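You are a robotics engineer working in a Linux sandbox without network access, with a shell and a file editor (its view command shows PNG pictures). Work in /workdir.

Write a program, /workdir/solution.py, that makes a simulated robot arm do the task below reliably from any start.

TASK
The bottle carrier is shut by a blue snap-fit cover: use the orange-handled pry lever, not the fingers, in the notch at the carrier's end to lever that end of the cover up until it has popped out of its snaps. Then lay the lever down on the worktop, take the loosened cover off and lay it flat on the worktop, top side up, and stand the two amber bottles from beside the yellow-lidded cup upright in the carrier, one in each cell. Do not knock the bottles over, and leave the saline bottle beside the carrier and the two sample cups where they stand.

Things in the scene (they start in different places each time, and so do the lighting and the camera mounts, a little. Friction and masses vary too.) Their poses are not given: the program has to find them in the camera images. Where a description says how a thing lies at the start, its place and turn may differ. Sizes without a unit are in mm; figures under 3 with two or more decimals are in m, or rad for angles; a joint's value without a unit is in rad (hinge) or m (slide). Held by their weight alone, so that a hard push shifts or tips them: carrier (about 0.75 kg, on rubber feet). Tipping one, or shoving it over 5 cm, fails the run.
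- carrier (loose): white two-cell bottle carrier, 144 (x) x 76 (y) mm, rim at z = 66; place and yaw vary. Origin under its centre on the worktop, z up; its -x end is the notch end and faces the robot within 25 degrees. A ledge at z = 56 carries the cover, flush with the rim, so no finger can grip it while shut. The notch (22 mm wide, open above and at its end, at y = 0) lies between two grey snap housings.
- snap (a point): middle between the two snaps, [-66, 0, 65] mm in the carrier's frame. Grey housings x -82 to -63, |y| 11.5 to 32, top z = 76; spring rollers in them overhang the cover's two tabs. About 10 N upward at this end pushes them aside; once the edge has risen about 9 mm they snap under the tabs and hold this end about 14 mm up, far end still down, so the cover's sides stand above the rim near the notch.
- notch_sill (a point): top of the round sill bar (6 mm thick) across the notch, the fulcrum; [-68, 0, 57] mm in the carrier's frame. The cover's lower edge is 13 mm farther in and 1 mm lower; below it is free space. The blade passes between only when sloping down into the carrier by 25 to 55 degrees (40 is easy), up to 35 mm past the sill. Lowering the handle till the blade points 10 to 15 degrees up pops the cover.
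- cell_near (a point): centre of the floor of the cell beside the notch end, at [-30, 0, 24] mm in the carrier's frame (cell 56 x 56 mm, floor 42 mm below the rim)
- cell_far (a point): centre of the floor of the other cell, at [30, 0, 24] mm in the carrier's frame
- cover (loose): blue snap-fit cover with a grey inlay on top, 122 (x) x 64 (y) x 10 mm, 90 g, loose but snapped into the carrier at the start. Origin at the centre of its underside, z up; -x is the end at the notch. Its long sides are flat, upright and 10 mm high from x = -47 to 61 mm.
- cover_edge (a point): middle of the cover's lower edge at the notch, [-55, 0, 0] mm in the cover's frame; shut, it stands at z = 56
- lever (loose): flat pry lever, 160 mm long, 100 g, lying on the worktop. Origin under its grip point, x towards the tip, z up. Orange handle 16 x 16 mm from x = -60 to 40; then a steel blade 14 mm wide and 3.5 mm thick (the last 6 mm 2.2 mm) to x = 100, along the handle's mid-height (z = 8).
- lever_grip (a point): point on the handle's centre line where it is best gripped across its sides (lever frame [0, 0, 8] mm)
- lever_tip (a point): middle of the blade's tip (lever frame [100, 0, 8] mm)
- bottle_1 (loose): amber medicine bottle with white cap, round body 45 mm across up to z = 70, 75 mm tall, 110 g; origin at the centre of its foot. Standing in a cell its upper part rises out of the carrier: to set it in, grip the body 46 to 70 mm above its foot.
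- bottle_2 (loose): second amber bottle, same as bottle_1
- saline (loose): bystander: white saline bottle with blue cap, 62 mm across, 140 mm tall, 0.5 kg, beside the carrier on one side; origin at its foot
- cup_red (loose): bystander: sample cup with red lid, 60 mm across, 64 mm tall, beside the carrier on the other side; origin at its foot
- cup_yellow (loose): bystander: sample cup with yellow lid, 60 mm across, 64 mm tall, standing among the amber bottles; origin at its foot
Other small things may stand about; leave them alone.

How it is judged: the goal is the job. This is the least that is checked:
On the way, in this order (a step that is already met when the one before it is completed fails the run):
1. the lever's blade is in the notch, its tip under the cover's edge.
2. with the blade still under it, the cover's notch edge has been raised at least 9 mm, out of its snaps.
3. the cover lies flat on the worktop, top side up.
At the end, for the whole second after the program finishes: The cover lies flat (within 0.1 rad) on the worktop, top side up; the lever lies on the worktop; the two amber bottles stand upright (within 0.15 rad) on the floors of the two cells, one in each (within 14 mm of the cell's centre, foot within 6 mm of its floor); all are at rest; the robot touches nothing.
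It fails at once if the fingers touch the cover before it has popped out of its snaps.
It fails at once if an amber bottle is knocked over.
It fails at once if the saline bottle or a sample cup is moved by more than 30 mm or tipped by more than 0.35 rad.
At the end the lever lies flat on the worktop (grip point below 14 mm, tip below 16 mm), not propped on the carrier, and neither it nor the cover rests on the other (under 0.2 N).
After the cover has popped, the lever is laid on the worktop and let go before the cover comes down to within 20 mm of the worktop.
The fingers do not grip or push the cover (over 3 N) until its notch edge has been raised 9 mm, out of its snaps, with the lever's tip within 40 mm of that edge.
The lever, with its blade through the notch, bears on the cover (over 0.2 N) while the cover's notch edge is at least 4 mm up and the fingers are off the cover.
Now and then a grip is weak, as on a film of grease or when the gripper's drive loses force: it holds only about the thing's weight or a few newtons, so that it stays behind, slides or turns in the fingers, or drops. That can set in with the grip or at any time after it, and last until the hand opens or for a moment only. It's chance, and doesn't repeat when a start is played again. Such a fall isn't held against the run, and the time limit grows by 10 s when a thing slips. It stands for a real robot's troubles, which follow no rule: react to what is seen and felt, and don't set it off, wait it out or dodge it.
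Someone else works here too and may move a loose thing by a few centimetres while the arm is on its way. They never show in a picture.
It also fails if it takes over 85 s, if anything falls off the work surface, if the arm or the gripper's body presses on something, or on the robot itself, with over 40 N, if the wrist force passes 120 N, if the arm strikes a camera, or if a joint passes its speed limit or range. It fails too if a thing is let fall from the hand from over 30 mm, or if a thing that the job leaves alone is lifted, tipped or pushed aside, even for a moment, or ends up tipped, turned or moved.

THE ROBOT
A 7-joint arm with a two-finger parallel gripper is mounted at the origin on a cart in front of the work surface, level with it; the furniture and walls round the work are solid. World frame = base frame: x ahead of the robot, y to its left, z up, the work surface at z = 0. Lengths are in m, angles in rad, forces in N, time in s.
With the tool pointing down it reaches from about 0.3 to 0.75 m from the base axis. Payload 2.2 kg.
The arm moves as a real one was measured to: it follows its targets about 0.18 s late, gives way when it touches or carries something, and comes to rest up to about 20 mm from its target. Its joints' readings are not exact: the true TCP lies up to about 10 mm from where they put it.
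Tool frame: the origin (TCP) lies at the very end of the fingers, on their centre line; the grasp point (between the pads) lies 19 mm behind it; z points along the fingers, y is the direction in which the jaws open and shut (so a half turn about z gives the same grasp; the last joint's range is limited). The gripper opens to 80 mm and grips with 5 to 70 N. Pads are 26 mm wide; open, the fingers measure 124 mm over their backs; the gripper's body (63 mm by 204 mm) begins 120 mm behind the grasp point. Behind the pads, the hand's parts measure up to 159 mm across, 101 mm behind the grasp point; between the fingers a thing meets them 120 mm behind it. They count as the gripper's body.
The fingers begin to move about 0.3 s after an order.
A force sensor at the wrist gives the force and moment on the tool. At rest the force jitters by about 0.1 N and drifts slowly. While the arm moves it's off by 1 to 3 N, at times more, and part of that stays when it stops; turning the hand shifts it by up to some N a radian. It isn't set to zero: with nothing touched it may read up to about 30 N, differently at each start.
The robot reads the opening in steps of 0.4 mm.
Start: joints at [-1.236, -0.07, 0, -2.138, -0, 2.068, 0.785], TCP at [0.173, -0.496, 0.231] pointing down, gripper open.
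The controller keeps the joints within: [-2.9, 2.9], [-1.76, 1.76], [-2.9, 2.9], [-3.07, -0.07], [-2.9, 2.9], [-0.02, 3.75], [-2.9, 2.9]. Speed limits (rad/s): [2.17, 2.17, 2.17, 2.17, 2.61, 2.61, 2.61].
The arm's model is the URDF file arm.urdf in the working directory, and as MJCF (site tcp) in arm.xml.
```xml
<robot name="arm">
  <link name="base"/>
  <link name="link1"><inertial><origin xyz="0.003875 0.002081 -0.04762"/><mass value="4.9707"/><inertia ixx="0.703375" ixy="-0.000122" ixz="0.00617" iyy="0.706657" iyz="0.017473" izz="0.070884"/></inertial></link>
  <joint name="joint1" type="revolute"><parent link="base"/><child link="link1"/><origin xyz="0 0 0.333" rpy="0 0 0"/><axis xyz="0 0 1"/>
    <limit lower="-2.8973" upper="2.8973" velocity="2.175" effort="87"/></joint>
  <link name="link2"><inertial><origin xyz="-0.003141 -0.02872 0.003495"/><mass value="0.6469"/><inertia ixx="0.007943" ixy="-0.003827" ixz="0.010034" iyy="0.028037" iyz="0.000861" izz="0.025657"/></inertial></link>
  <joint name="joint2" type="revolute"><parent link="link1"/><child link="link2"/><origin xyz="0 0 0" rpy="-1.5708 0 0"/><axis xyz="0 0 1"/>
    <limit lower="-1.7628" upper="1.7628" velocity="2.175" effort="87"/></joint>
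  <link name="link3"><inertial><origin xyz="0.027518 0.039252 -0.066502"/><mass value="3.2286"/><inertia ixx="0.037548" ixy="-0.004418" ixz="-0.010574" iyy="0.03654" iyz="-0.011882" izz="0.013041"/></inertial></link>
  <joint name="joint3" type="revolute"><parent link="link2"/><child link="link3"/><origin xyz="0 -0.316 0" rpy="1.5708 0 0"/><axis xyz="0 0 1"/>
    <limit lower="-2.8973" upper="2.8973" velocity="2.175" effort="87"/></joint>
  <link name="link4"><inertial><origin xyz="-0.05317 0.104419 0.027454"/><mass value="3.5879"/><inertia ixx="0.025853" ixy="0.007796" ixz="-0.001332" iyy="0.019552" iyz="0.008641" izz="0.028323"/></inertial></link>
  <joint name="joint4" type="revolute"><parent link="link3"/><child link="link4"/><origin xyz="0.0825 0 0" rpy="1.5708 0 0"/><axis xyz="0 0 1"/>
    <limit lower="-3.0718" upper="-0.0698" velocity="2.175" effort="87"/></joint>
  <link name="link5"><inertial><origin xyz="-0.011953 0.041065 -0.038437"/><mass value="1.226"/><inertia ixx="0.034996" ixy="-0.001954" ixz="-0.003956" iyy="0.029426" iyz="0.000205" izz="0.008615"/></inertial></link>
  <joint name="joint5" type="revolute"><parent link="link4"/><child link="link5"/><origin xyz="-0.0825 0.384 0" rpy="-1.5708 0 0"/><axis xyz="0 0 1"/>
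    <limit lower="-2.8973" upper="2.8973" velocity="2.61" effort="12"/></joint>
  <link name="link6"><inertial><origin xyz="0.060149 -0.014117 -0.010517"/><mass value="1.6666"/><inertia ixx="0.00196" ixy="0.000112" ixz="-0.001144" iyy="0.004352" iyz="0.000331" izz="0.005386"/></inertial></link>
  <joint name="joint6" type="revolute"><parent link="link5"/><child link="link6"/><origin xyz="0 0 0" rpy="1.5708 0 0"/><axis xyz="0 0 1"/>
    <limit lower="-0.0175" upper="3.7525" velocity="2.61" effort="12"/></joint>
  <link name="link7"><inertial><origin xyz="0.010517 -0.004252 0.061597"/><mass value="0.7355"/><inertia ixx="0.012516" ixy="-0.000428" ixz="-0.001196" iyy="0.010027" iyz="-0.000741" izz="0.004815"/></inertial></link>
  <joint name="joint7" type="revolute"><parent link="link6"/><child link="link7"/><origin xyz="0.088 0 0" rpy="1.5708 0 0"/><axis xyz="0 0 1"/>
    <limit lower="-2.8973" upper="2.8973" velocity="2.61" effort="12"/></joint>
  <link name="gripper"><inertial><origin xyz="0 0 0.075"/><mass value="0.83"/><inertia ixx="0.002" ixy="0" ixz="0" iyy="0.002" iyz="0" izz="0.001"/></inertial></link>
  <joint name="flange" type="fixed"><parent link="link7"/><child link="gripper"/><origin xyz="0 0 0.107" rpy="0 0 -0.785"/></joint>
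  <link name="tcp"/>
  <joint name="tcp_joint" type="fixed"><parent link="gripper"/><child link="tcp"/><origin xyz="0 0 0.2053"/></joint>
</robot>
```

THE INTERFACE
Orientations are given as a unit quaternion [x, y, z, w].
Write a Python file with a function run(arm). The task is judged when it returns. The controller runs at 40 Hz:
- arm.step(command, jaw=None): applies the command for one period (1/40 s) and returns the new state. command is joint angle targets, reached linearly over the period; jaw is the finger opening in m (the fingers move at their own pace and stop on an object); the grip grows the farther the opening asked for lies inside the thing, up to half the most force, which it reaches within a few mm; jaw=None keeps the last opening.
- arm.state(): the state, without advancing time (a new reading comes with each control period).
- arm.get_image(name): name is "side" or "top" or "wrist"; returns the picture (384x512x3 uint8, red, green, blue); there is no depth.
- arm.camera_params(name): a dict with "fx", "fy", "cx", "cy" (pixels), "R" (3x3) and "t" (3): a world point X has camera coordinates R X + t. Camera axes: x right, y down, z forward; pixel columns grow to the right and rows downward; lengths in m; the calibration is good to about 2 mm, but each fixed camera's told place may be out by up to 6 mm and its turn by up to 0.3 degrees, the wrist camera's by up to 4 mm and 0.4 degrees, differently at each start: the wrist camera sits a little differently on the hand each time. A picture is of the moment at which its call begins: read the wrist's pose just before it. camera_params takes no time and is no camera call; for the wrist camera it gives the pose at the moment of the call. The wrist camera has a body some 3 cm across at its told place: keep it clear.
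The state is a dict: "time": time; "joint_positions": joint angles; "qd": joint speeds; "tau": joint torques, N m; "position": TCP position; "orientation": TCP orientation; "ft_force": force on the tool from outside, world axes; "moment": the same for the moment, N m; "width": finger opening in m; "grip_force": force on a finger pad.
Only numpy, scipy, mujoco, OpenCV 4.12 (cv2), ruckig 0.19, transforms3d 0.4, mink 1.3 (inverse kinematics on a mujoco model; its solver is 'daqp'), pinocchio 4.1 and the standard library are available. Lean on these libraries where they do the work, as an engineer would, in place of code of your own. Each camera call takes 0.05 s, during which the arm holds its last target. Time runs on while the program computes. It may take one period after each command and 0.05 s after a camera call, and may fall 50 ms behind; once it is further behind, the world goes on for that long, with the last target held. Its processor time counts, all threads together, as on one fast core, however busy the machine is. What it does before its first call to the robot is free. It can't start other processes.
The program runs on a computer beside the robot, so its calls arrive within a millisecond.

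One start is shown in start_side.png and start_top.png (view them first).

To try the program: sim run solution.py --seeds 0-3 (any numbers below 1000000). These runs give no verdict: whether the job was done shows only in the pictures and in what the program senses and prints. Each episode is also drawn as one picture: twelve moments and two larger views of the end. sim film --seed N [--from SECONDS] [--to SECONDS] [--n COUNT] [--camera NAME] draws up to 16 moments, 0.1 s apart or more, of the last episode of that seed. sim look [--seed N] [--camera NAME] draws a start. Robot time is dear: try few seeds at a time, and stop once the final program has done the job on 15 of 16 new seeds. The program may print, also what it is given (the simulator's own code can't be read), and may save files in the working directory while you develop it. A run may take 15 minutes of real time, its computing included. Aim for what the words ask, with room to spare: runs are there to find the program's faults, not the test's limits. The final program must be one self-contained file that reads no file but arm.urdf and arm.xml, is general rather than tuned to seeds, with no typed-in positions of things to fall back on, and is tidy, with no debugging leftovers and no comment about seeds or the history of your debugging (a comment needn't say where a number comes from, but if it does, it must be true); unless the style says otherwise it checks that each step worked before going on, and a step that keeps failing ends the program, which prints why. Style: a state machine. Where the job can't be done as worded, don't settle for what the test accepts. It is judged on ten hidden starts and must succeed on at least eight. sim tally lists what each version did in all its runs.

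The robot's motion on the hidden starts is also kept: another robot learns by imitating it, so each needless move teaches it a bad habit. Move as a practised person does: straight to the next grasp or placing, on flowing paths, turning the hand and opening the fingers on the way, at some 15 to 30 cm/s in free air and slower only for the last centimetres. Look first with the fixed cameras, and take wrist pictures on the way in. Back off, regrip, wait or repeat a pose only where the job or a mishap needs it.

```bash
cd /workdir; ls -la; cat arm.xml; sim --help; nproc
```

View /workdir/start_side.png

View /workdir/start_top.png

```text
total 516
drwxr-xr-x  3 agent agent   4096 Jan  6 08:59 .
drwxr-xr-x 23 root  root    4096 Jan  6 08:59 ..
-rw-r--r--  1 agent agent   3568 Jan  1  1970 arm.urdf
-rw-r--r--  1 agent agent   2540 Jan  1  1970 arm.xml
drwxr-xr-x  2 agent agent   4096 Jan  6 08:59 pics
-rw-r--r--  1 agent agent 278724 Jan  1  1970 start_side.png
-rw-r--r--  1 agent agent 223508 Jan  1  1970 start_top.png
<mujoco model="arm">
  <compiler angle="radian" eulerseq="XYZ"/>
  <worldbody>
    <body name="link1" pos="0 0 0.333" euler="0 0 0">
      <joint name="joint1" axis="0 0 1" range="-2.8973 2.8973" armature="0.0347"/>
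      <inertial pos="0.003875 0.002081 -0.04762" mass="4.9707" fullinertia="0.703375 0.706657 0.070884 -0.000122 0.00617 0.017473"/>
      <body name="link2" pos="0 0 0" euler="-1.5708 0 0">
        <joint name="joint2" axis="0 0 1" range="-1.7628 1.7628" armature="0.0878"/>
        <inertial pos="-0.003141 -0.02872 0.003495" mass="0.6469" fullinertia="0.007943 0.028037 0.025657 -0.003827 0.010034 0.000861"/>
        <body name="link3" pos="0 -0.316 0" euler="1.5708 0 0">
          <joint name="joint3" axis="0 0 1" range="-2.8973 2.8973" armature="0.0958"/>
          <inertial pos="0.027518 0.039252 -0.066502" mass="3.2286" fullinertia="0.037548 0.03654 0.013041 -0.004418 -0.010574 -0.011882"/>
          <body name="link4" pos="0.0825 0 0" euler="1.5708 0 0">
            <joint name="joint4" axis="0 0 1" range="-3.0718 -0.0698" armature="0.032"/>
            <inertial pos="-0.05317 0.104419 0.027454" mass="3.5879" fullinertia="0.025853 0.019552 0.028323 0.007796 -0.001332 0.008641"/>
            <body name="link5" pos="-0.0825 0.384 0" euler="-1.5708 0 0">
              <joint name="joint5" axis="0 0 1" range="-2.8973 2.8973" armature="0.0621"/>
              <inertial pos="-0.011953 0.041065 -0.038437" mass="1.226" fullinertia="0.034996 0.029426 0.008615 -0.001954 -0.003956 0.000205"/>
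              <body name="link6" pos="0 0 0" euler="1.5708 0 0">
                <joint name="joint6" axis="0 0 1" range="-0.0175 3.7525" armature="0.0664"/>
                <inertial pos="0.060149 -0.014117 -0.010517" mass="1.6666" fullinertia="0.00196 0.004352 0.005386 0.000112 -0.001144 0.000331"/>
                <body name="link7" pos="0.088 0 0" euler="1.5708 0 0">
                  <joint name="joint7" axis="0 0 1" range="-2.8973 2.8973" armature="0.021"/>
                  <inertial pos="0.010517 -0.004252 0.061597" mass="0.7355" fullinertia="0.012516 0.010027 0.004815 -0.000428 -0.001196 -0.000741"/>
                  <body name="gripper" pos="0 0 0.107" euler="0 0 -0.785">
                    <inertial pos="0 0 0.075" mass="0.83" diaginertia="0.002 0.002 0.001"/>
                    <site name="tcp" pos="0 0 0.2053"/>
                  </body>
                </body>
              </body>
            </body>
          </body>
        </body>
      </body>
    </body>
  </worldbody>
</mujoco>usage: sim [-h] {run,look,film,tally} ...

positional arguments:
  {run,look,film,tally}

options:
  -h, --help            show this help message and exit
4
```

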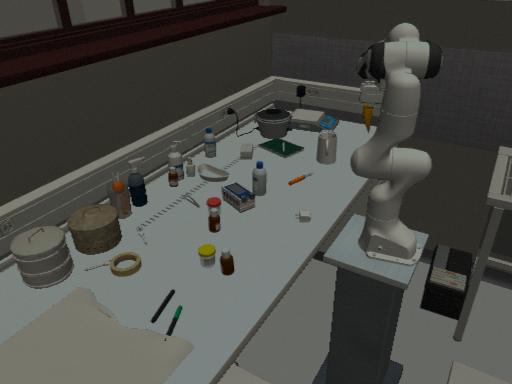

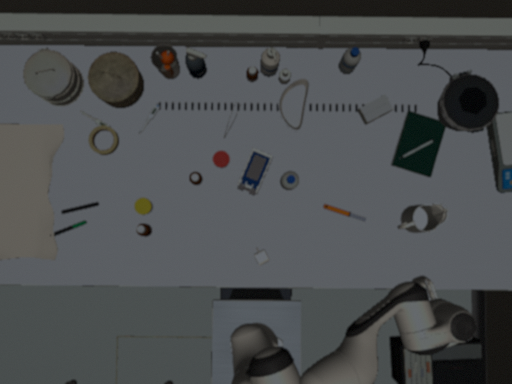

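```bash
cd /workdir; sim run --help; sim look --help; sim film --help; ls pics; 
cat > probe.py <<'E'
import numpy as np, cv2, pickle,time
def run(arm):
    s=arm.state(); print(s)
    d={}
    for n in ['side','top','wrist']:
        d[n]=(arm.get_image(n),arm.camera_params(n)); p=d[n][1]; print(n,p,-np.array(p['R']).T@np.array(p['t']))
    d['s']=s
    pickle.dump(d,open('data/start_%d.pkl'%(time.time()*1000%1e9),'wb'))
E
mkdir -p data; time sim run probe.py --seeds 0-1; ls data pics
```

```text
usage: sim run [-h] [--seeds SEEDS] [--film] program

positional arguments:
  program

options:
  -h, --help     show this help message and exit
  --seeds SEEDS
  --film
usage: sim look [-h] [--seed SEED] [--camera CAMERA]

options:
  -h, --help       show this help message and exit
  --seed SEED
  --camera CAMERA
usage: sim film [-h] [--seed SEED] [--from START] [--to STOP] [--n N]
                [--camera CAMERA]

options:
  -h, --help       show this help message and exit
  --seed SEED
  --from START
  --to STOP
  --n N
  --camera CAMERA
seed 0: ran (1.45 s)
  peaks (forces smoothed over 0.04 s; joint_speed as a share of its limit): {'wrist_N': 0.04, 'joint_speed': 0.0}
  printed:
    {'time': 0.0, 'joint_positions': array([-1.23602525e+00, -7.03742326e-02,  4.79879312e-05, -2.14152378e+00,
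           -9.07462073e-08,  2.06786699e+00,  7.85047180e-01]), 'qd': array([-0.0017388 , -0.00039594, -0.00117556, -0.00032169,  0.00067305,
            0.00276588,  0.00021511]), 'tau': array([-2.33408418e-02, -2.79135755e+01, -7.08775769e-02,  2.31575414e+01,
            5.70913406e-01,  2.53076554e+00,  2.43526946e-02]), 'position': array([ 0.1720389 , -0.49448212,  0.22959988]), 'orientation': array([ 0.81503069, -0.57941546, -0.00133874, -0.00094951]), 'ft_force': array([  8.95437612,  17.41219697, -29.17830743]), 'moment': array([ 0.55531063, -0.00632605,  0.16343315]), 'grip_force': 0.0, 'width': 0.080608}
    side {'fx': 421.6315809031274, 'fy': 421.6315809031274, 'cx': 256.7736116180407, 'cy': 191.4168646365268, 'R': array([[-0.85837064, -0.51285432, -0.01342732],
           [-0.24958634,  0.44031615, -0.86245484],
           [ 0.44822595, -0.73695464, -0.50595588]]), 't': array([0.43566199, 0.18348522, 1.56312117])} [-0.28087661  1.29458902  0.95496784]
    top {'fx': 525.9412812652446, 'fy': 525.9412812652446, 'cx': 253.7284319144384, 'cy': 200.9004082784117, 'R': array([[ 2.68962634e-03, -9.99995834e-01,  1.04747603e-03],
           [-9.98547523e-01, -2.74209397e-03, -5.38082270e-02],
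           [ 5.38108751e-02, -9.01230571e-04, -9.98550739e-01]]), 't': array([0.02610042, 0.53024206, 1.87495564])} [0.42850869 0.02924405 1.90074238]
    wrist {'fx': 293.7572223434019, 'fy': 293.7572223434019, 'cx': 255.46588376981754, 'cy': 196.13507133767015, 'R': array([[-9.44376071e-01, -3.28867507e-01, -2.34456601e-06],
           [-3.16787834e-01,  9.09686163e-01,  2.68545254e-01],
           [-8.83136753e-02,  2.53608454e-01, -9.63267069e-01]]), 't': array([0.00211727, 0.47018275, 0.56060042])} [ 0.20045636 -0.56919544  0.41374258]
seed 1: ran (1.45 s)
  peaks (forces smoothed over 0.04 s; joint_speed as a share of its limit): {'wrist_N': 0.04, 'joint_speed': 0.0}
  printed:
    {'time': 0.0, 'joint_positions': array([-1.23599496e+00, -7.03464725e-02,  5.74467761e-06, -2.14155393e+00,
            8.46604095e-06,  2.06794711e+00,  7.84987308e-01]), 'qd': array([-0.00149017,  0.0002355 ,  0.00206832,  0.0011492 ,  0.00088648,
            0.00147528,  0.00070222]), 'tau': array([-2.00890507e-02, -2.78893790e+01, -5.92454783e-02,  2.31863446e+01,
            5.92467265e-01,  2.54005866e+00,  2.39738438e-02]), 'position': array([ 0.17203829, -0.49449226,  0.22957834]), 'orientation': array([ 0.81504344, -0.57939756, -0.00132662, -0.0009474 ]), 'ft_force': array([  2.64874052, -16.45561347,  -7.52013746]), 'moment': array([ 0.04256984, -0.02073672,  0.03288972]), 'grip_force': 0.0, 'width': 0.080608}
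    side {'fx': 421.6315809031274, 'fy': 421.6315809031274, 'cx': 256.7736116180407, 'cy': 191.4168646365268, 'R': array([[-0.86493106, -0.50184739, -0.00659203],
           [-0.25516353,  0.45100728, -0.85526838],
           [ 0.43218726, -0.73806615, -0.51814336]]), 't': array([0.43090784, 0.18329479, 1.57980141])} [-0.26329431  1.29958063  0.9781704 ]
    top {'fx': 525.9412812652446, 'fy': 525.9412812652446, 'cx': 253.7284319144384, 'cy': 200.9004082784117, 'R': array([[-0.019313  , -0.99980912,  0.00295523],
           [-0.99916143,  0.01919359, -0.03616682],
           [ 0.03610319, -0.00365124, -0.9993414 ]]), 't': array([0.02121751, 0.49615131, 1.87961504])} [0.42828493 0.01855346 1.89625863]
    wrist {'fx': 293.7572223434019, 'fy': 293.7572223434019, 'cx': 255.46588376981754, 'cy': 196.13507133767015, 'R': array([[-9.44376071e-01, -3.28867507e-01, -2.34456601e-06],
           [-3.16787834e-01,  9.09686163e-01,  2.68545254e-01],
           [-8.83136753e-02,  2.53608454e-01, -9.63267069e-01]]), 't': array([0.00212084, 0.47018231, 0.56060365])} [ 0.20045987 -0.56919469  0.41374581]
2 run
data:
start_226698772.pkl
start_226698804.pkl

pics:

real	0m8.143s
user	0m0.027s
sys	0m0.010s
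```

```bash
cd /workdir; sim look --seed 2; sim look --seed 2 --camera wrist;sim look --seed 3 --camera top; ls -la pics; sim tally; which sim; python -c "import matplotlib"
```

```text
picture: /workdir/pics/look_1.png
picture: /workdir/pics/look_2.png
picture: /workdir/pics/look_3.png
total 696
drwxr-xr-x 2 agent agent   4096 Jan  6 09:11 .
drwxr-xr-x 4 agent agent   4096 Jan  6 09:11 ..
-rw-r--r-- 1 agent agent 278003 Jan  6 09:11 look_1.png
-rw-r--r-- 1 agent agent 197715 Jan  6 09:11 look_2.png
-rw-r--r-- 1 agent agent 224787 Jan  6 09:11 look_3.png
version 1, probe.py: 2 runs, on seeds 0-1; peak wrist force 0 N, highest fall 0 mm, largest shift of a thing to be left alone 0 mm
The program as it stands hasn't run.
/bin/sim
Traceback (most recent call last):
  File "<string>", line 1, in <module>
    import matplotlib
ModuleNotFoundError: No module named 'matplotlib'
```

View /workdir/pics/look_1.png

View /workdir/pics/look_2.png

View /workdir/pics/look_3.png

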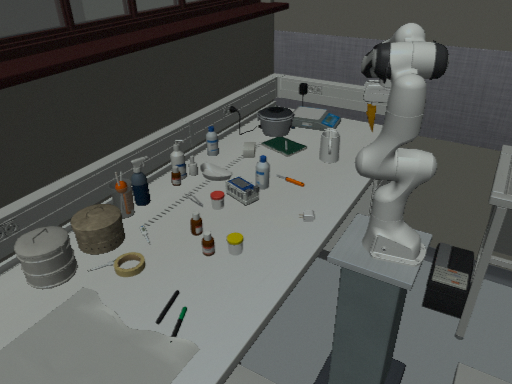

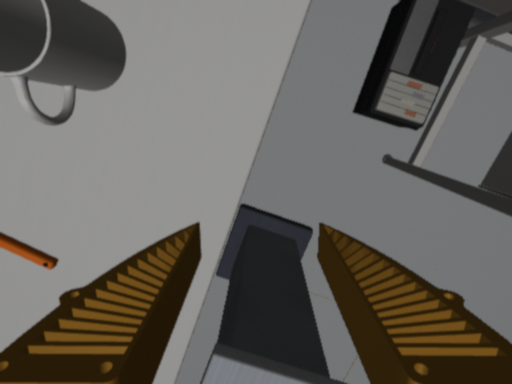

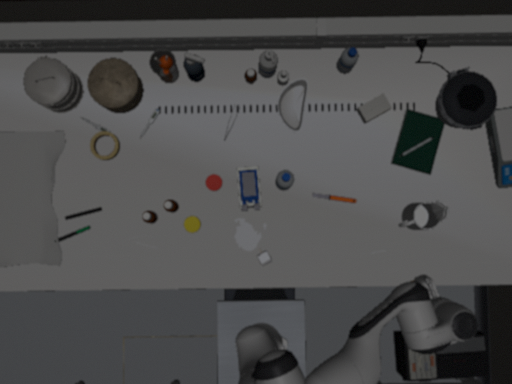

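```bash
cd /workdir; rm data/*; cat > probe.py <<'E'
import numpy as np, cv2, pickle,time,os
def run(arm):
    s=arm.state()
    d={}
    for n in ['side','top','wrist']:
        d[n]=(arm.get_image(n),arm.camera_params(n))
    d['s']=s
    pickle.dump(d,open('data/start_%.4f.pkl'%(s['ft_force'][0]),'wb'))
    print('%.4f'%s['ft_force'][0])
E
sim run probe.py --seeds 0-19 > probe.log; python - <<'E'
import re,os,pickle,cv2,numpy as np
t=open('probe.log').read()
for s,f in re.findall(r'seed (\d+):.*?printed:\s+(\S+)',t,re.S):
    os.rename(f'data/start_{f}.pkl',f'data/s{s}.pkl')
ims=[]
for s in range(20):
    d=pickle.load(open(f'data/s{s}.pkl','rb'))
    im=d['top'][0][110:290,100:400]; im=cv2.resize(im,None,fx=1.6,fy=1.6,interpolation=cv2.INTER_CUBIC)
    im=np.clip(im*1.5,0,255).astype('u1')
    cv2.putText(im,str(s),(5,20),0,.7,(255,255,0),2); ims.append(im)
cv2.imwrite('pics/m.png',np.vstack([np.hstack(ims[i:i+4]) for i in range(0,20,4)])[...,::-1])
E
```

View /workdir/pics/m.png

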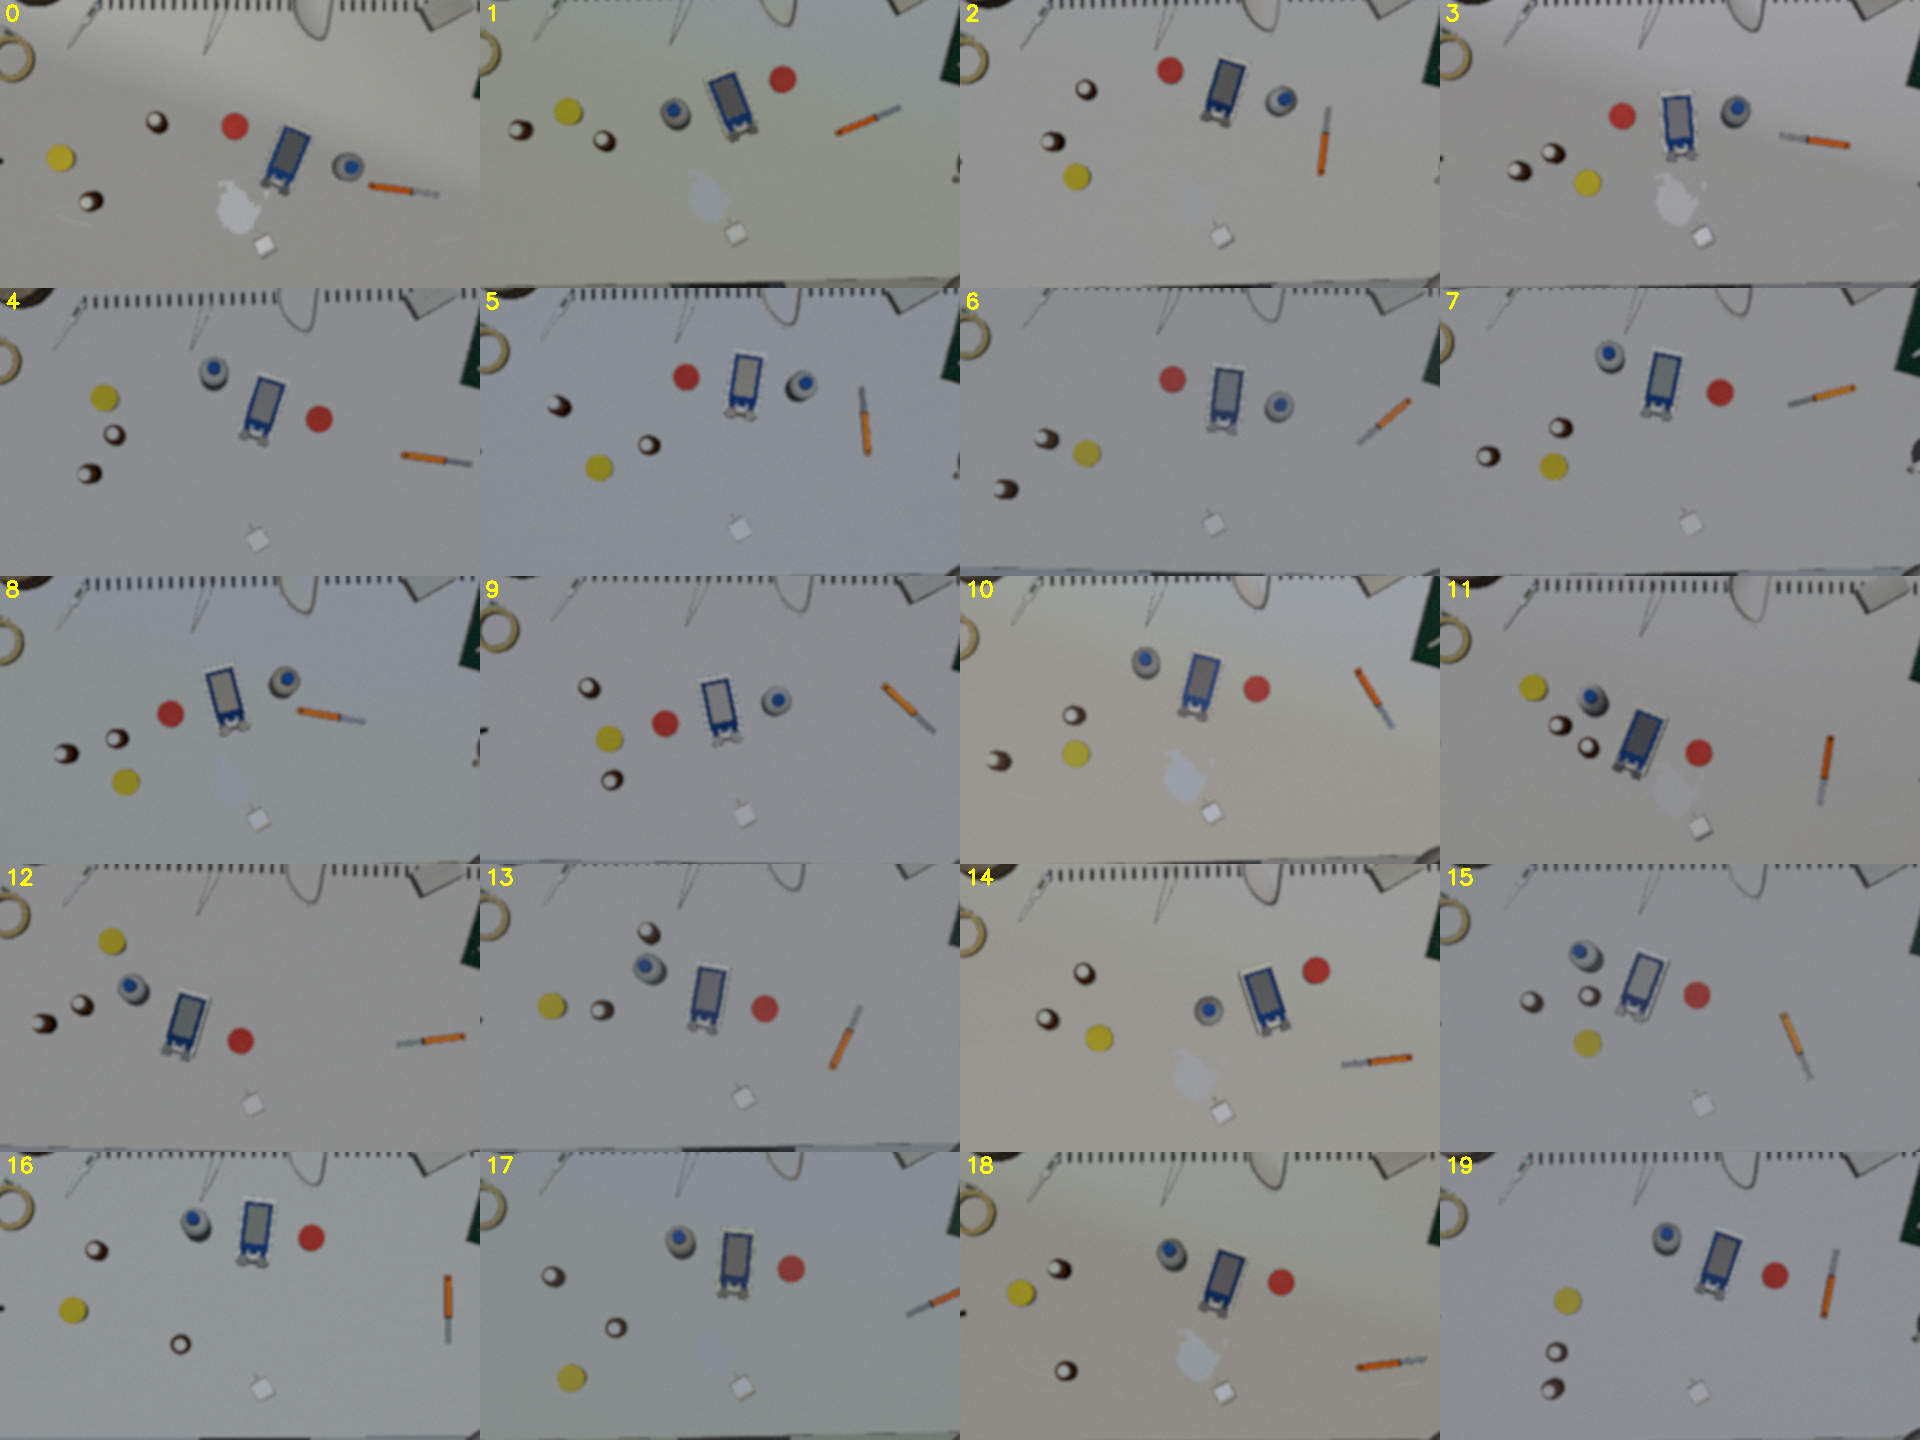

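```bash
cd /workdir; python - <<'E'
import pickle,cv2,numpy as np
from scipy.spatial.transform import Rotation as Ro
ims=[]
for s in [0,1,4,9]:
    d=pickle.load(open(f'data/s{s}.pkl','rb'))
    im=d['wrist'][0][200:]; im=cv2.resize(im,None,fx=2,fy=2,interpolation=cv2.INTER_CUBIC); ims.append(np.clip(im*1.4,0,255).astype('u1'))
    p=d['wrist'][1]; R=Ro.from_quat(d['s']['orientation']).as_matrix()
    print(R.T@(-p['R'].T@p['t']-d['s']['position']), R.T@p['R'].T, d['s']['width'])
cv2.imwrite('pics/m.png',np.vstack([np.hstack(ims[i:i+2]) for i in range(0,4,2)])[...,::-1])
ims=[]
for s in [0,11,13,15]:
    d=pickle.load(open(f'data/s{s}.pkl','rb'))
    im=d['side'][0][140:290,160:360]; im=cv2.resize(im,None,fx=4,fy=4,interpolation=cv2.INTER_CUBIC); ims.append(np.clip(im*1.4,0,255).astype('u1'))
cv2.imwrite('pics/m2.png',np.vstack([np.hstack(ims[i:i+2]) for i in range(0,4,2)])[...,::-1])
E
```

View /workdir/pics/m.png

View /workdir/pics/m2.png

```text
[ 0.07929741 -0.00229187 -0.184404  ] [[ 3.32340011e-04 -9.64143339e-01 -2.65381821e-01]
 [ 9.99999945e-01  3.21713842e-04  8.35088647e-05]
 [ 4.86248930e-06 -2.65381834e-01  9.64143393e-01]] 0.080608
[ 0.07929259 -0.0022978  -0.18442695] [[ 2.88386895e-04 -9.64137458e-01 -2.65403237e-01]
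 [ 9.99999958e-01  2.76542098e-04  8.19970706e-05]
 [-5.66127923e-06 -2.65403250e-01  9.64137498e-01]] 0.080608
[ 0.07928507 -0.0022837  -0.1844047 ] [[ 2.37368778e-04 -9.64129808e-01 -2.65431077e-01]
 [ 9.99999972e-01  2.26099098e-04  7.30128952e-05]
 [-1.03801816e-05 -2.65431087e-01  9.64129835e-01]] 0.080608
[ 0.07926981 -0.00224973 -0.18435767] [[ 1.98817028e-04 -9.64103436e-01 -2.65526882e-01]
 [ 9.99999980e-01  2.00885135e-04  1.93689436e-05]
 [ 3.46667385e-05 -2.65526881e-01  9.64103456e-01]] 0.080608
```

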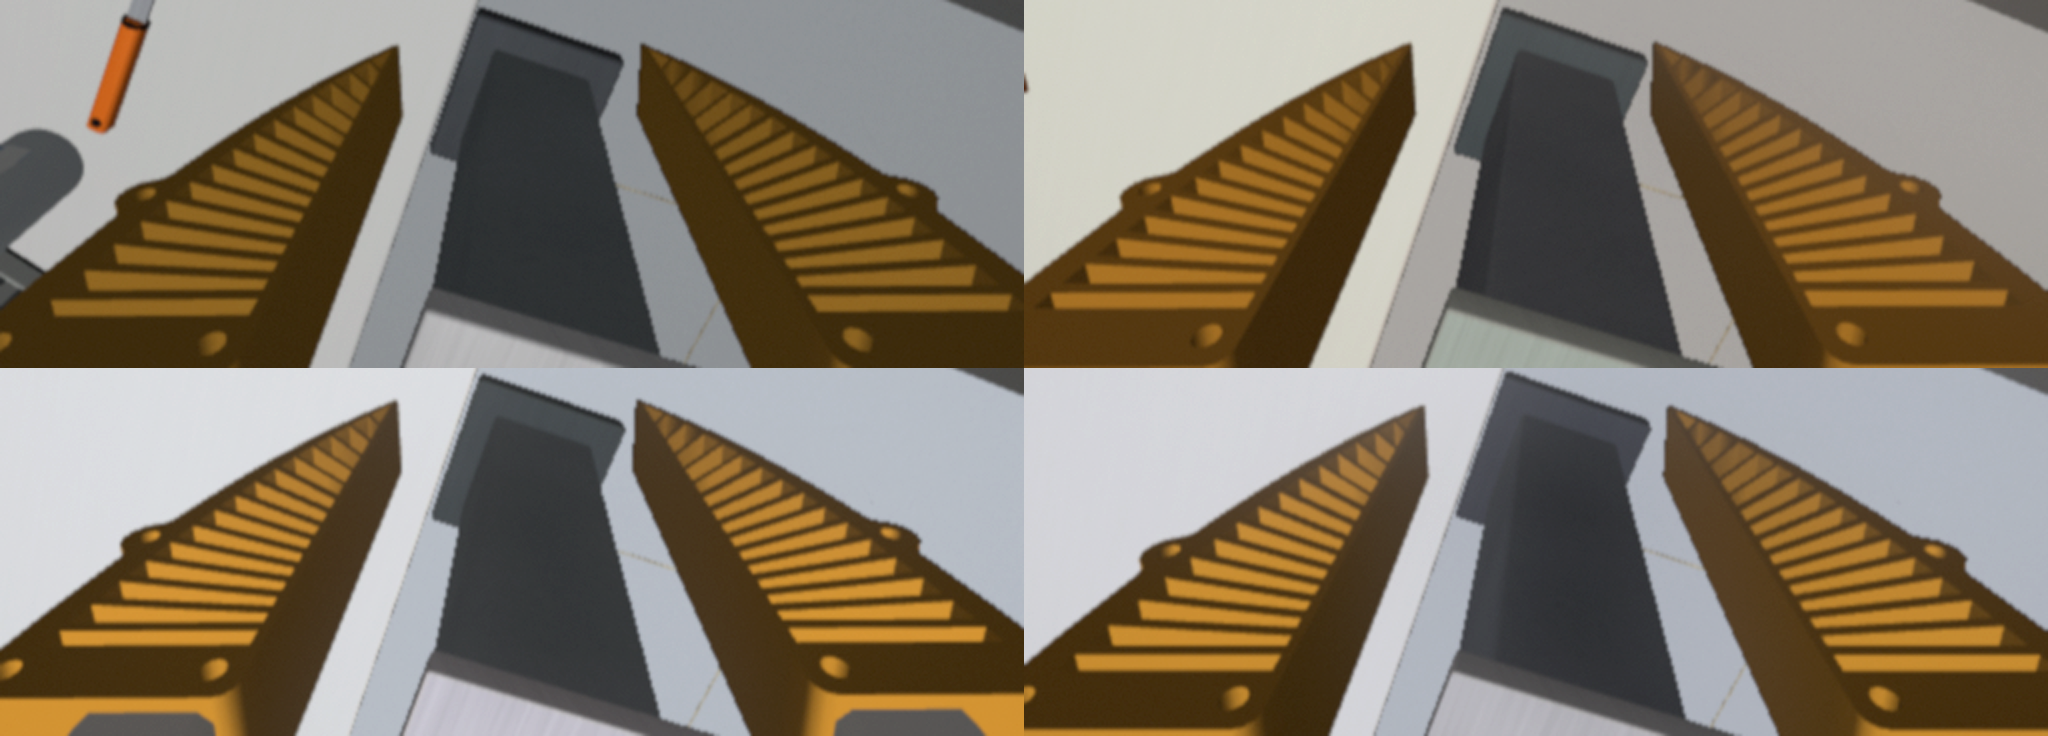

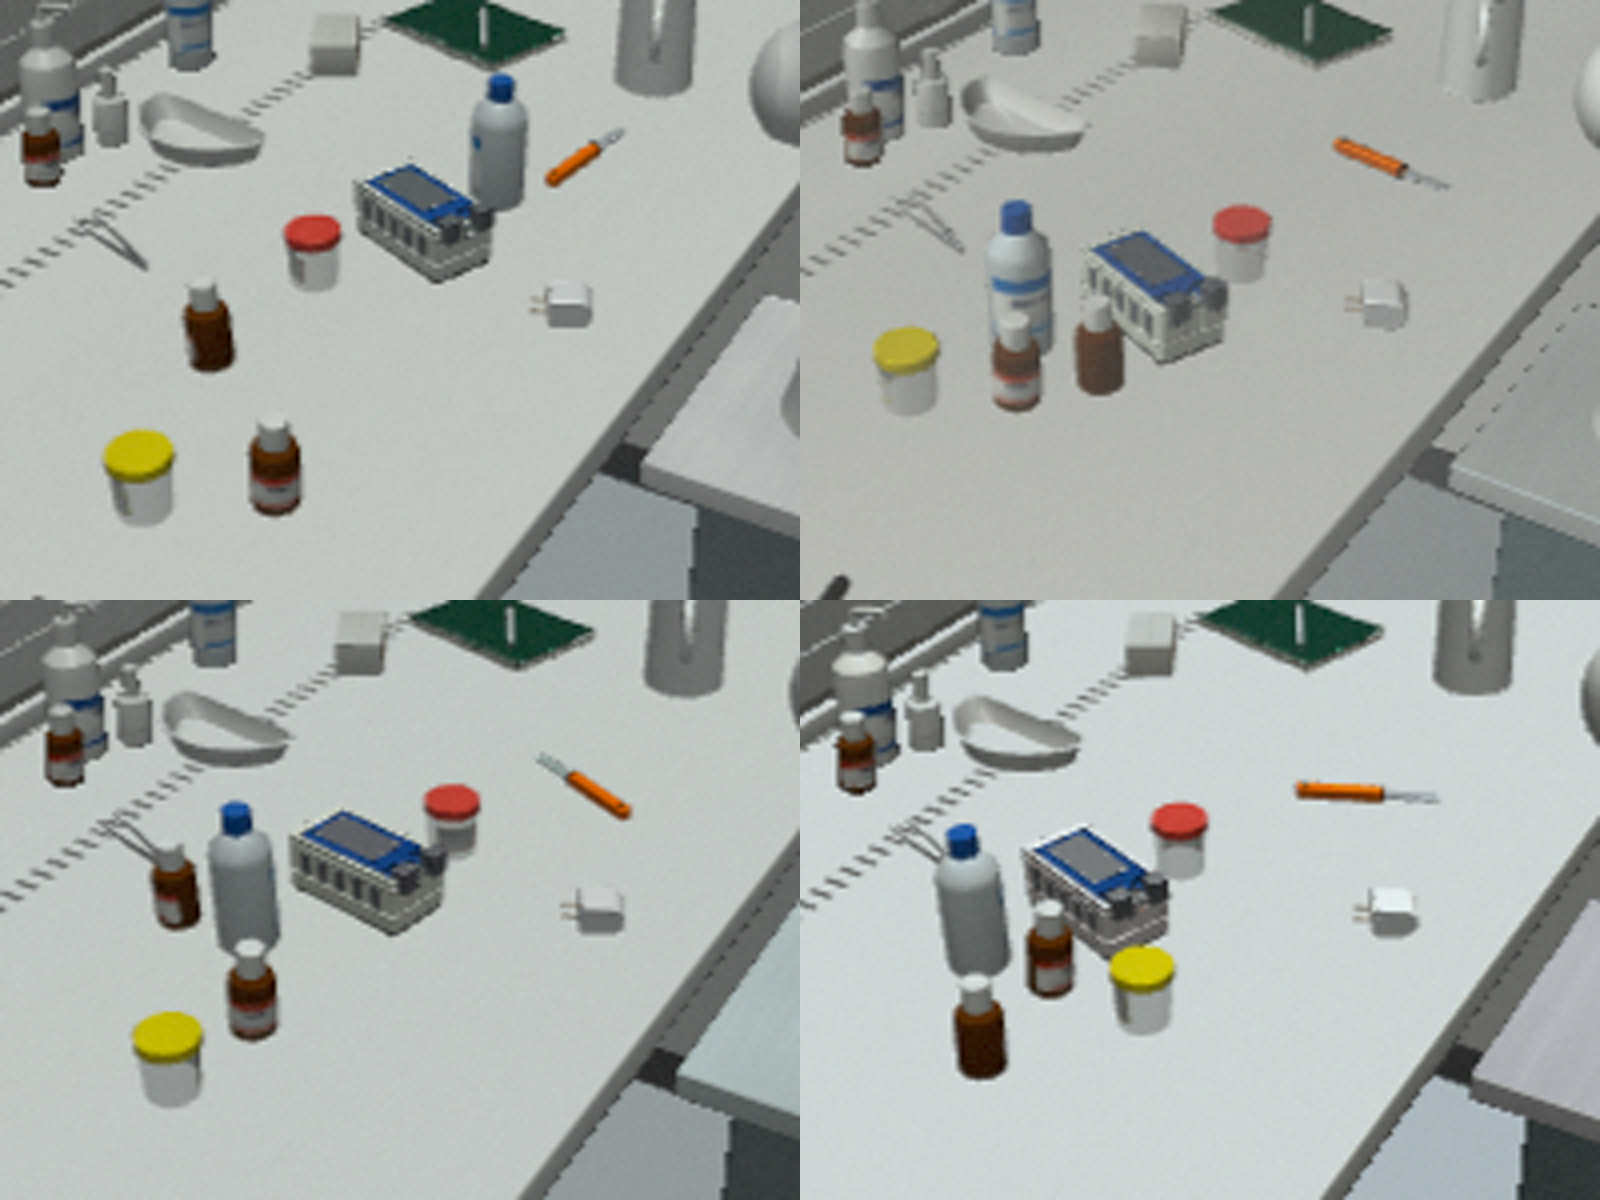

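```bash
cd /workdir; cat > t_top.py <<'E'
import pickle,cv2,numpy as np
def ortho(im,p,z,x0=.2,x1=.85,y0=-.75,y1=.75,res=.002):
    xs=np.arange(x1,x0,-res); ys=np.arange(y1,y0,-res)
    X,Y=np.meshgrid(xs,ys,indexing='ij'); P=np.stack([X,Y,X*0+z],-1)@p['R'].T+p['t']
    return cv2.remap(im,(P[...,0]/P[...,2]*p['fx']+p['cx']).astype('f4'),(P[...,1]/P[...,2]*p['fy']+p['cy']).astype('f4'),cv2.INTER_CUBIC)
def back(p,uv,z):
    d=p['R'].T@np.array([(uv[0]-p['cx'])/p['fx'],(uv[1]-p['cy'])/p['fy'],1]); c=-p['R'].T@p['t']; return c+d*(z-c[2])/d[2]
if __name__=='__main__':
  for s in range(20):
    d=pickle.load(open(f'data/s{s}.pkl','rb')); im,p=d['top']
    hsv=cv2.cvtColor(im,cv2.COLOR_RGB2HSV); bg=np.median(im[140:270,120:380].reshape(-1,3),0)
    m=((hsv[...,1]>90)).astype('u1'); n,l,st,c=cv2.connectedComponentsWithStats(m)
    print(s,bg)
    for i in range(1,n):
        P=back(p,c[i],.05)
        if st[i,4]>10 and .25<P[0]<.8 and abs(P[1])<.6 and s<8: print('   ',P[:2].round(3),st[i,4],np.median(hsv[l==i],0),np.median(im[l==i],0))
  cv2.imwrite('pics/m.png',np.clip(cv2.resize(ortho(im,p,0),None,fx=2,fy=2)*1.5,0,255)[...,::-1].astype('u1'))
E
python t_top.py
```

View /workdir/pics/m.png

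```text
0 [95. 95. 93.]
    [ 0.715 -0.571] 1888 [ 78. 166.  25.] [ 9. 25. 18.]
    [0.721 0.55 ] 206 [ 22. 101.  81.] [81.  73.  48.5]
    [0.572 0.054] 212 [  2. 182. 101.] [101.  35.  29.]
    [0.573 0.217] 36 [ 11. 191.  31.] [31.  16.   6.5]
    [ 0.5  -0.06] 257 [109. 150.  66.] [26. 40. 66.]
    [0.501 0.438] 228 [ 26. 193. 108.] [108.  98.  26.]
    [ 0.482 -0.204] 54 [108.  179.5  76. ] [22.5 44.  76. ]
    [ 0.436 -0.289] 114 [ 10.  178.5 100. ] [100.   52.   28.5]
    [0.409 0.358] 45 [ 11. 207.  31.] [31. 15.  5.]
1 [94. 96. 89.]
    [ 0.709 -0.559] 1910 [ 77. 177.  25.] [ 8. 25. 17.]
    [0.711 0.56 ] 210 [ 25.  103.   77.5] [77.5 72.  46. ]
    [ 0.64  -0.115] 211 [  2. 178.  90.] [90. 32. 27.]
    [ 0.585 -0.002] 245 [109. 155.  62.] [25. 37. 62.]
    [0.577 0.358] 228 [ 28. 193.  94.] [94. 89. 23.]
    [0.576 0.128] 54 [108.  188.5  71. ] [18. 41. 71.]
    [ 0.535 -0.273] 109 [ 11. 183.  97.] [97. 52. 25.]
    [0.538 0.454] 48 [ 12. 197.  31.] [31.  15.5  6.5]
    [0.504 0.27 ] 39 [ 12. 177.  30.] [30. 17. 11.]
2 [98. 99. 98.]
    [ 0.719 -0.569] 1840 [ 79. 170.  25.] [ 8. 25. 19.]
    [0.724 0.553] 155 [22. 96. 80.] [80. 72. 49.]
    [0.687 0.093] 201 [  2. 179.  94.] [94. 32. 28.]
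    [ 0.635 -0.025] 210 [110.  145.5  56. ] [24. 35. 56.]
    [0.64  0.273] 30 [ 10.5 151.5  29.5] [29.5 18.  13. ]
    [ 0.614 -0.163] 56 [109.  186.5  75. ] [20.5 41.  75. ]
    [0.532 0.348] 44 [ 10.5 205.5  29. ] [29.  14.5  5. ]
    [ 0.488 -0.242] 112 [ 11.  184.5 101. ] [101.   54.   26.5]
    [0.453 0.308] 208 [ 27. 192.  98.] [98. 91. 24.]
3 [94. 94. 93.]
    [ 0.714 -0.579] 1861 [ 79. 167.  25.] [ 9. 25. 19.]
    [0.714 0.544] 190 [ 21.  100.   81.5] [81.5 72.  49. ]
    [0.552 0.029] 218 [110. 148.  69.] [29. 42. 69.]
    [ 0.593 -0.103] 59 [109. 186.  79.] [21. 44. 79.]
    [0.576 0.154] 209 [  2. 178. 101.] [101.  35.  31.]
    [ 0.511 -0.305] 106 [ 10.  179.5 101.5] [101.5  54.   29.5]
    [0.492 0.298] 42 [ 11.  208.5  30. ] [30. 14.  5.]
    [0.453 0.374] 41 [ 11. 206.  30.] [30. 14.  6.]
    [0.429 0.233] 218 [ 27.  189.5 105. ] [105.  97.  27.]
4 [92. 94. 96.]
    [ 0.706 -0.564] 1896 [ 79. 177.  23.] [ 7. 23. 18.]
    [0.753 0.557] 24 [23.  94.  74.5] [74.5 68.  46. ]
    [0.696 0.52 ] 55 [23. 95. 75.] [75. 68. 46.]
    [0.714 0.593] 27 [22. 95. 70.] [70. 64. 44.]
    [0.682 0.075] 54 [109.  189.5  73. ] [18. 39. 73.]
    [ 0.586 -0.029] 231 [109. 144.  64.] [28. 40. 64.]
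    [0.623 0.318] 214 [ 27. 191.  92.] [92. 86. 23.]
    [ 0.562 -0.152] 205 [  2. 180.  89.] [89. 30. 26.]
    [0.535 0.288] 25 [ 11. 170.  32.] [32. 18. 10.]
    [ 0.469 -0.378] 108 [ 13.  179.5  97. ] [97. 58. 28.]
    [0.459 0.344] 47 [ 11. 209.  29.] [29. 13.  5.]
5 [92. 95. 99.]
    [ 0.711 -0.57 ] 1839 [ 81. 177.  24.] [ 7. 24. 19.]
    [0.756 0.562] 12 [22.  95.  67.5] [67.5 61.  41.5]
    [0.708 0.588] 14 [22.  94.5 67.5] [67.5 61.5 42.5]
    [0.694 0.51 ] 15 [24. 92. 64.] [64. 59. 40.]
    [ 0.626 -0.03 ] 221 [110. 146.  68.] [30. 42. 68.]
    [0.648 0.1  ] 197 [  1. 175.  88.] [88. 30. 28.]
    [ 0.631 -0.168] 55 [109. 176.  76.] [21. 39. 76.]
    [0.584 0.376] 51 [ 11. 221.  29.] [29. 13.  4.]
    [ 0.514 -0.299] 106 [ 15.  178.   98.5] [98.5 63.  28. ]
    [0.496 0.172] 25 [ 11. 175.  30.] [30. 17.  9.]
    [0.449 0.298] 208 [ 28. 188.  92.] [92. 87. 24.]
6 [92. 94. 96.]
    [ 0.759 -0.597] 712 [ 80. 102.  29.] [17. 29. 25.]
    [0.628 0.083] 192 [  1. 146.  89.] [89. 40. 38.]
    [ 0.666 -0.58 ] 14 [80.  97.5 31. ] [19. 31. 27.]
    [ 0.577 -0.035] 154 [110. 113.  60.] [33. 41. 60.]
    [ 0.578 -0.159] 48 [110.  147.5  76. ] [32.  46.5 76. ]
    [ 0.565 -0.413] 98 [ 13. 154.  97.] [97.  63.  37.5]
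    [0.486 0.35 ] 17 [ 11. 101.  38.] [38. 27. 22.]
    [0.458 0.27 ] 202 [ 27. 161.  92.] [92. 87. 34.]
    [0.372 0.439] 38 [ 10. 118.  34.] [34.  22.  16.5]
7 [94. 95. 96.]
    [ 0.717 -0.57 ] 1894 [ 79. 173.  24.] [ 8. 24. 18.]
    [0.712 0.549] 160 [22. 97. 77.] [77. 69. 47.]
    [0.685 0.158] 53 [109. 185.  73.] [19. 39. 73.]
    [0.612 0.042] 225 [109. 146.  63.] [27. 39. 63.]
    [ 0.594 -0.085] 208 [  2. 181.  90.] [90.  30.5 26.5]
    [ 0.591 -0.338] 107 [ 15. 180. 101.] [101.  67.  30.]
    [0.519 0.254] 40 [ 11. 184.  31.] [31.  16.   7.5]
    [0.462 0.412] 34 [ 10.5 170.   31. ] [31.  15.   8.5]
    [0.437 0.281] 218 [ 27. 193.  94.] [94. 87. 23.]
8 [92. 96. 97.]
9 [92. 94. 96.]
10 [103. 101.  98.]
11 [94. 94. 94.]
12 [93. 94. 95.]
13 [92. 94. 96.]
14 [102. 101.  98.]
15 [92. 94. 96.]
16 [ 97.  99. 101.]
17 [91. 94. 95.]
18 [95. 94. 90.]
19 [93. 95. 99.]
```

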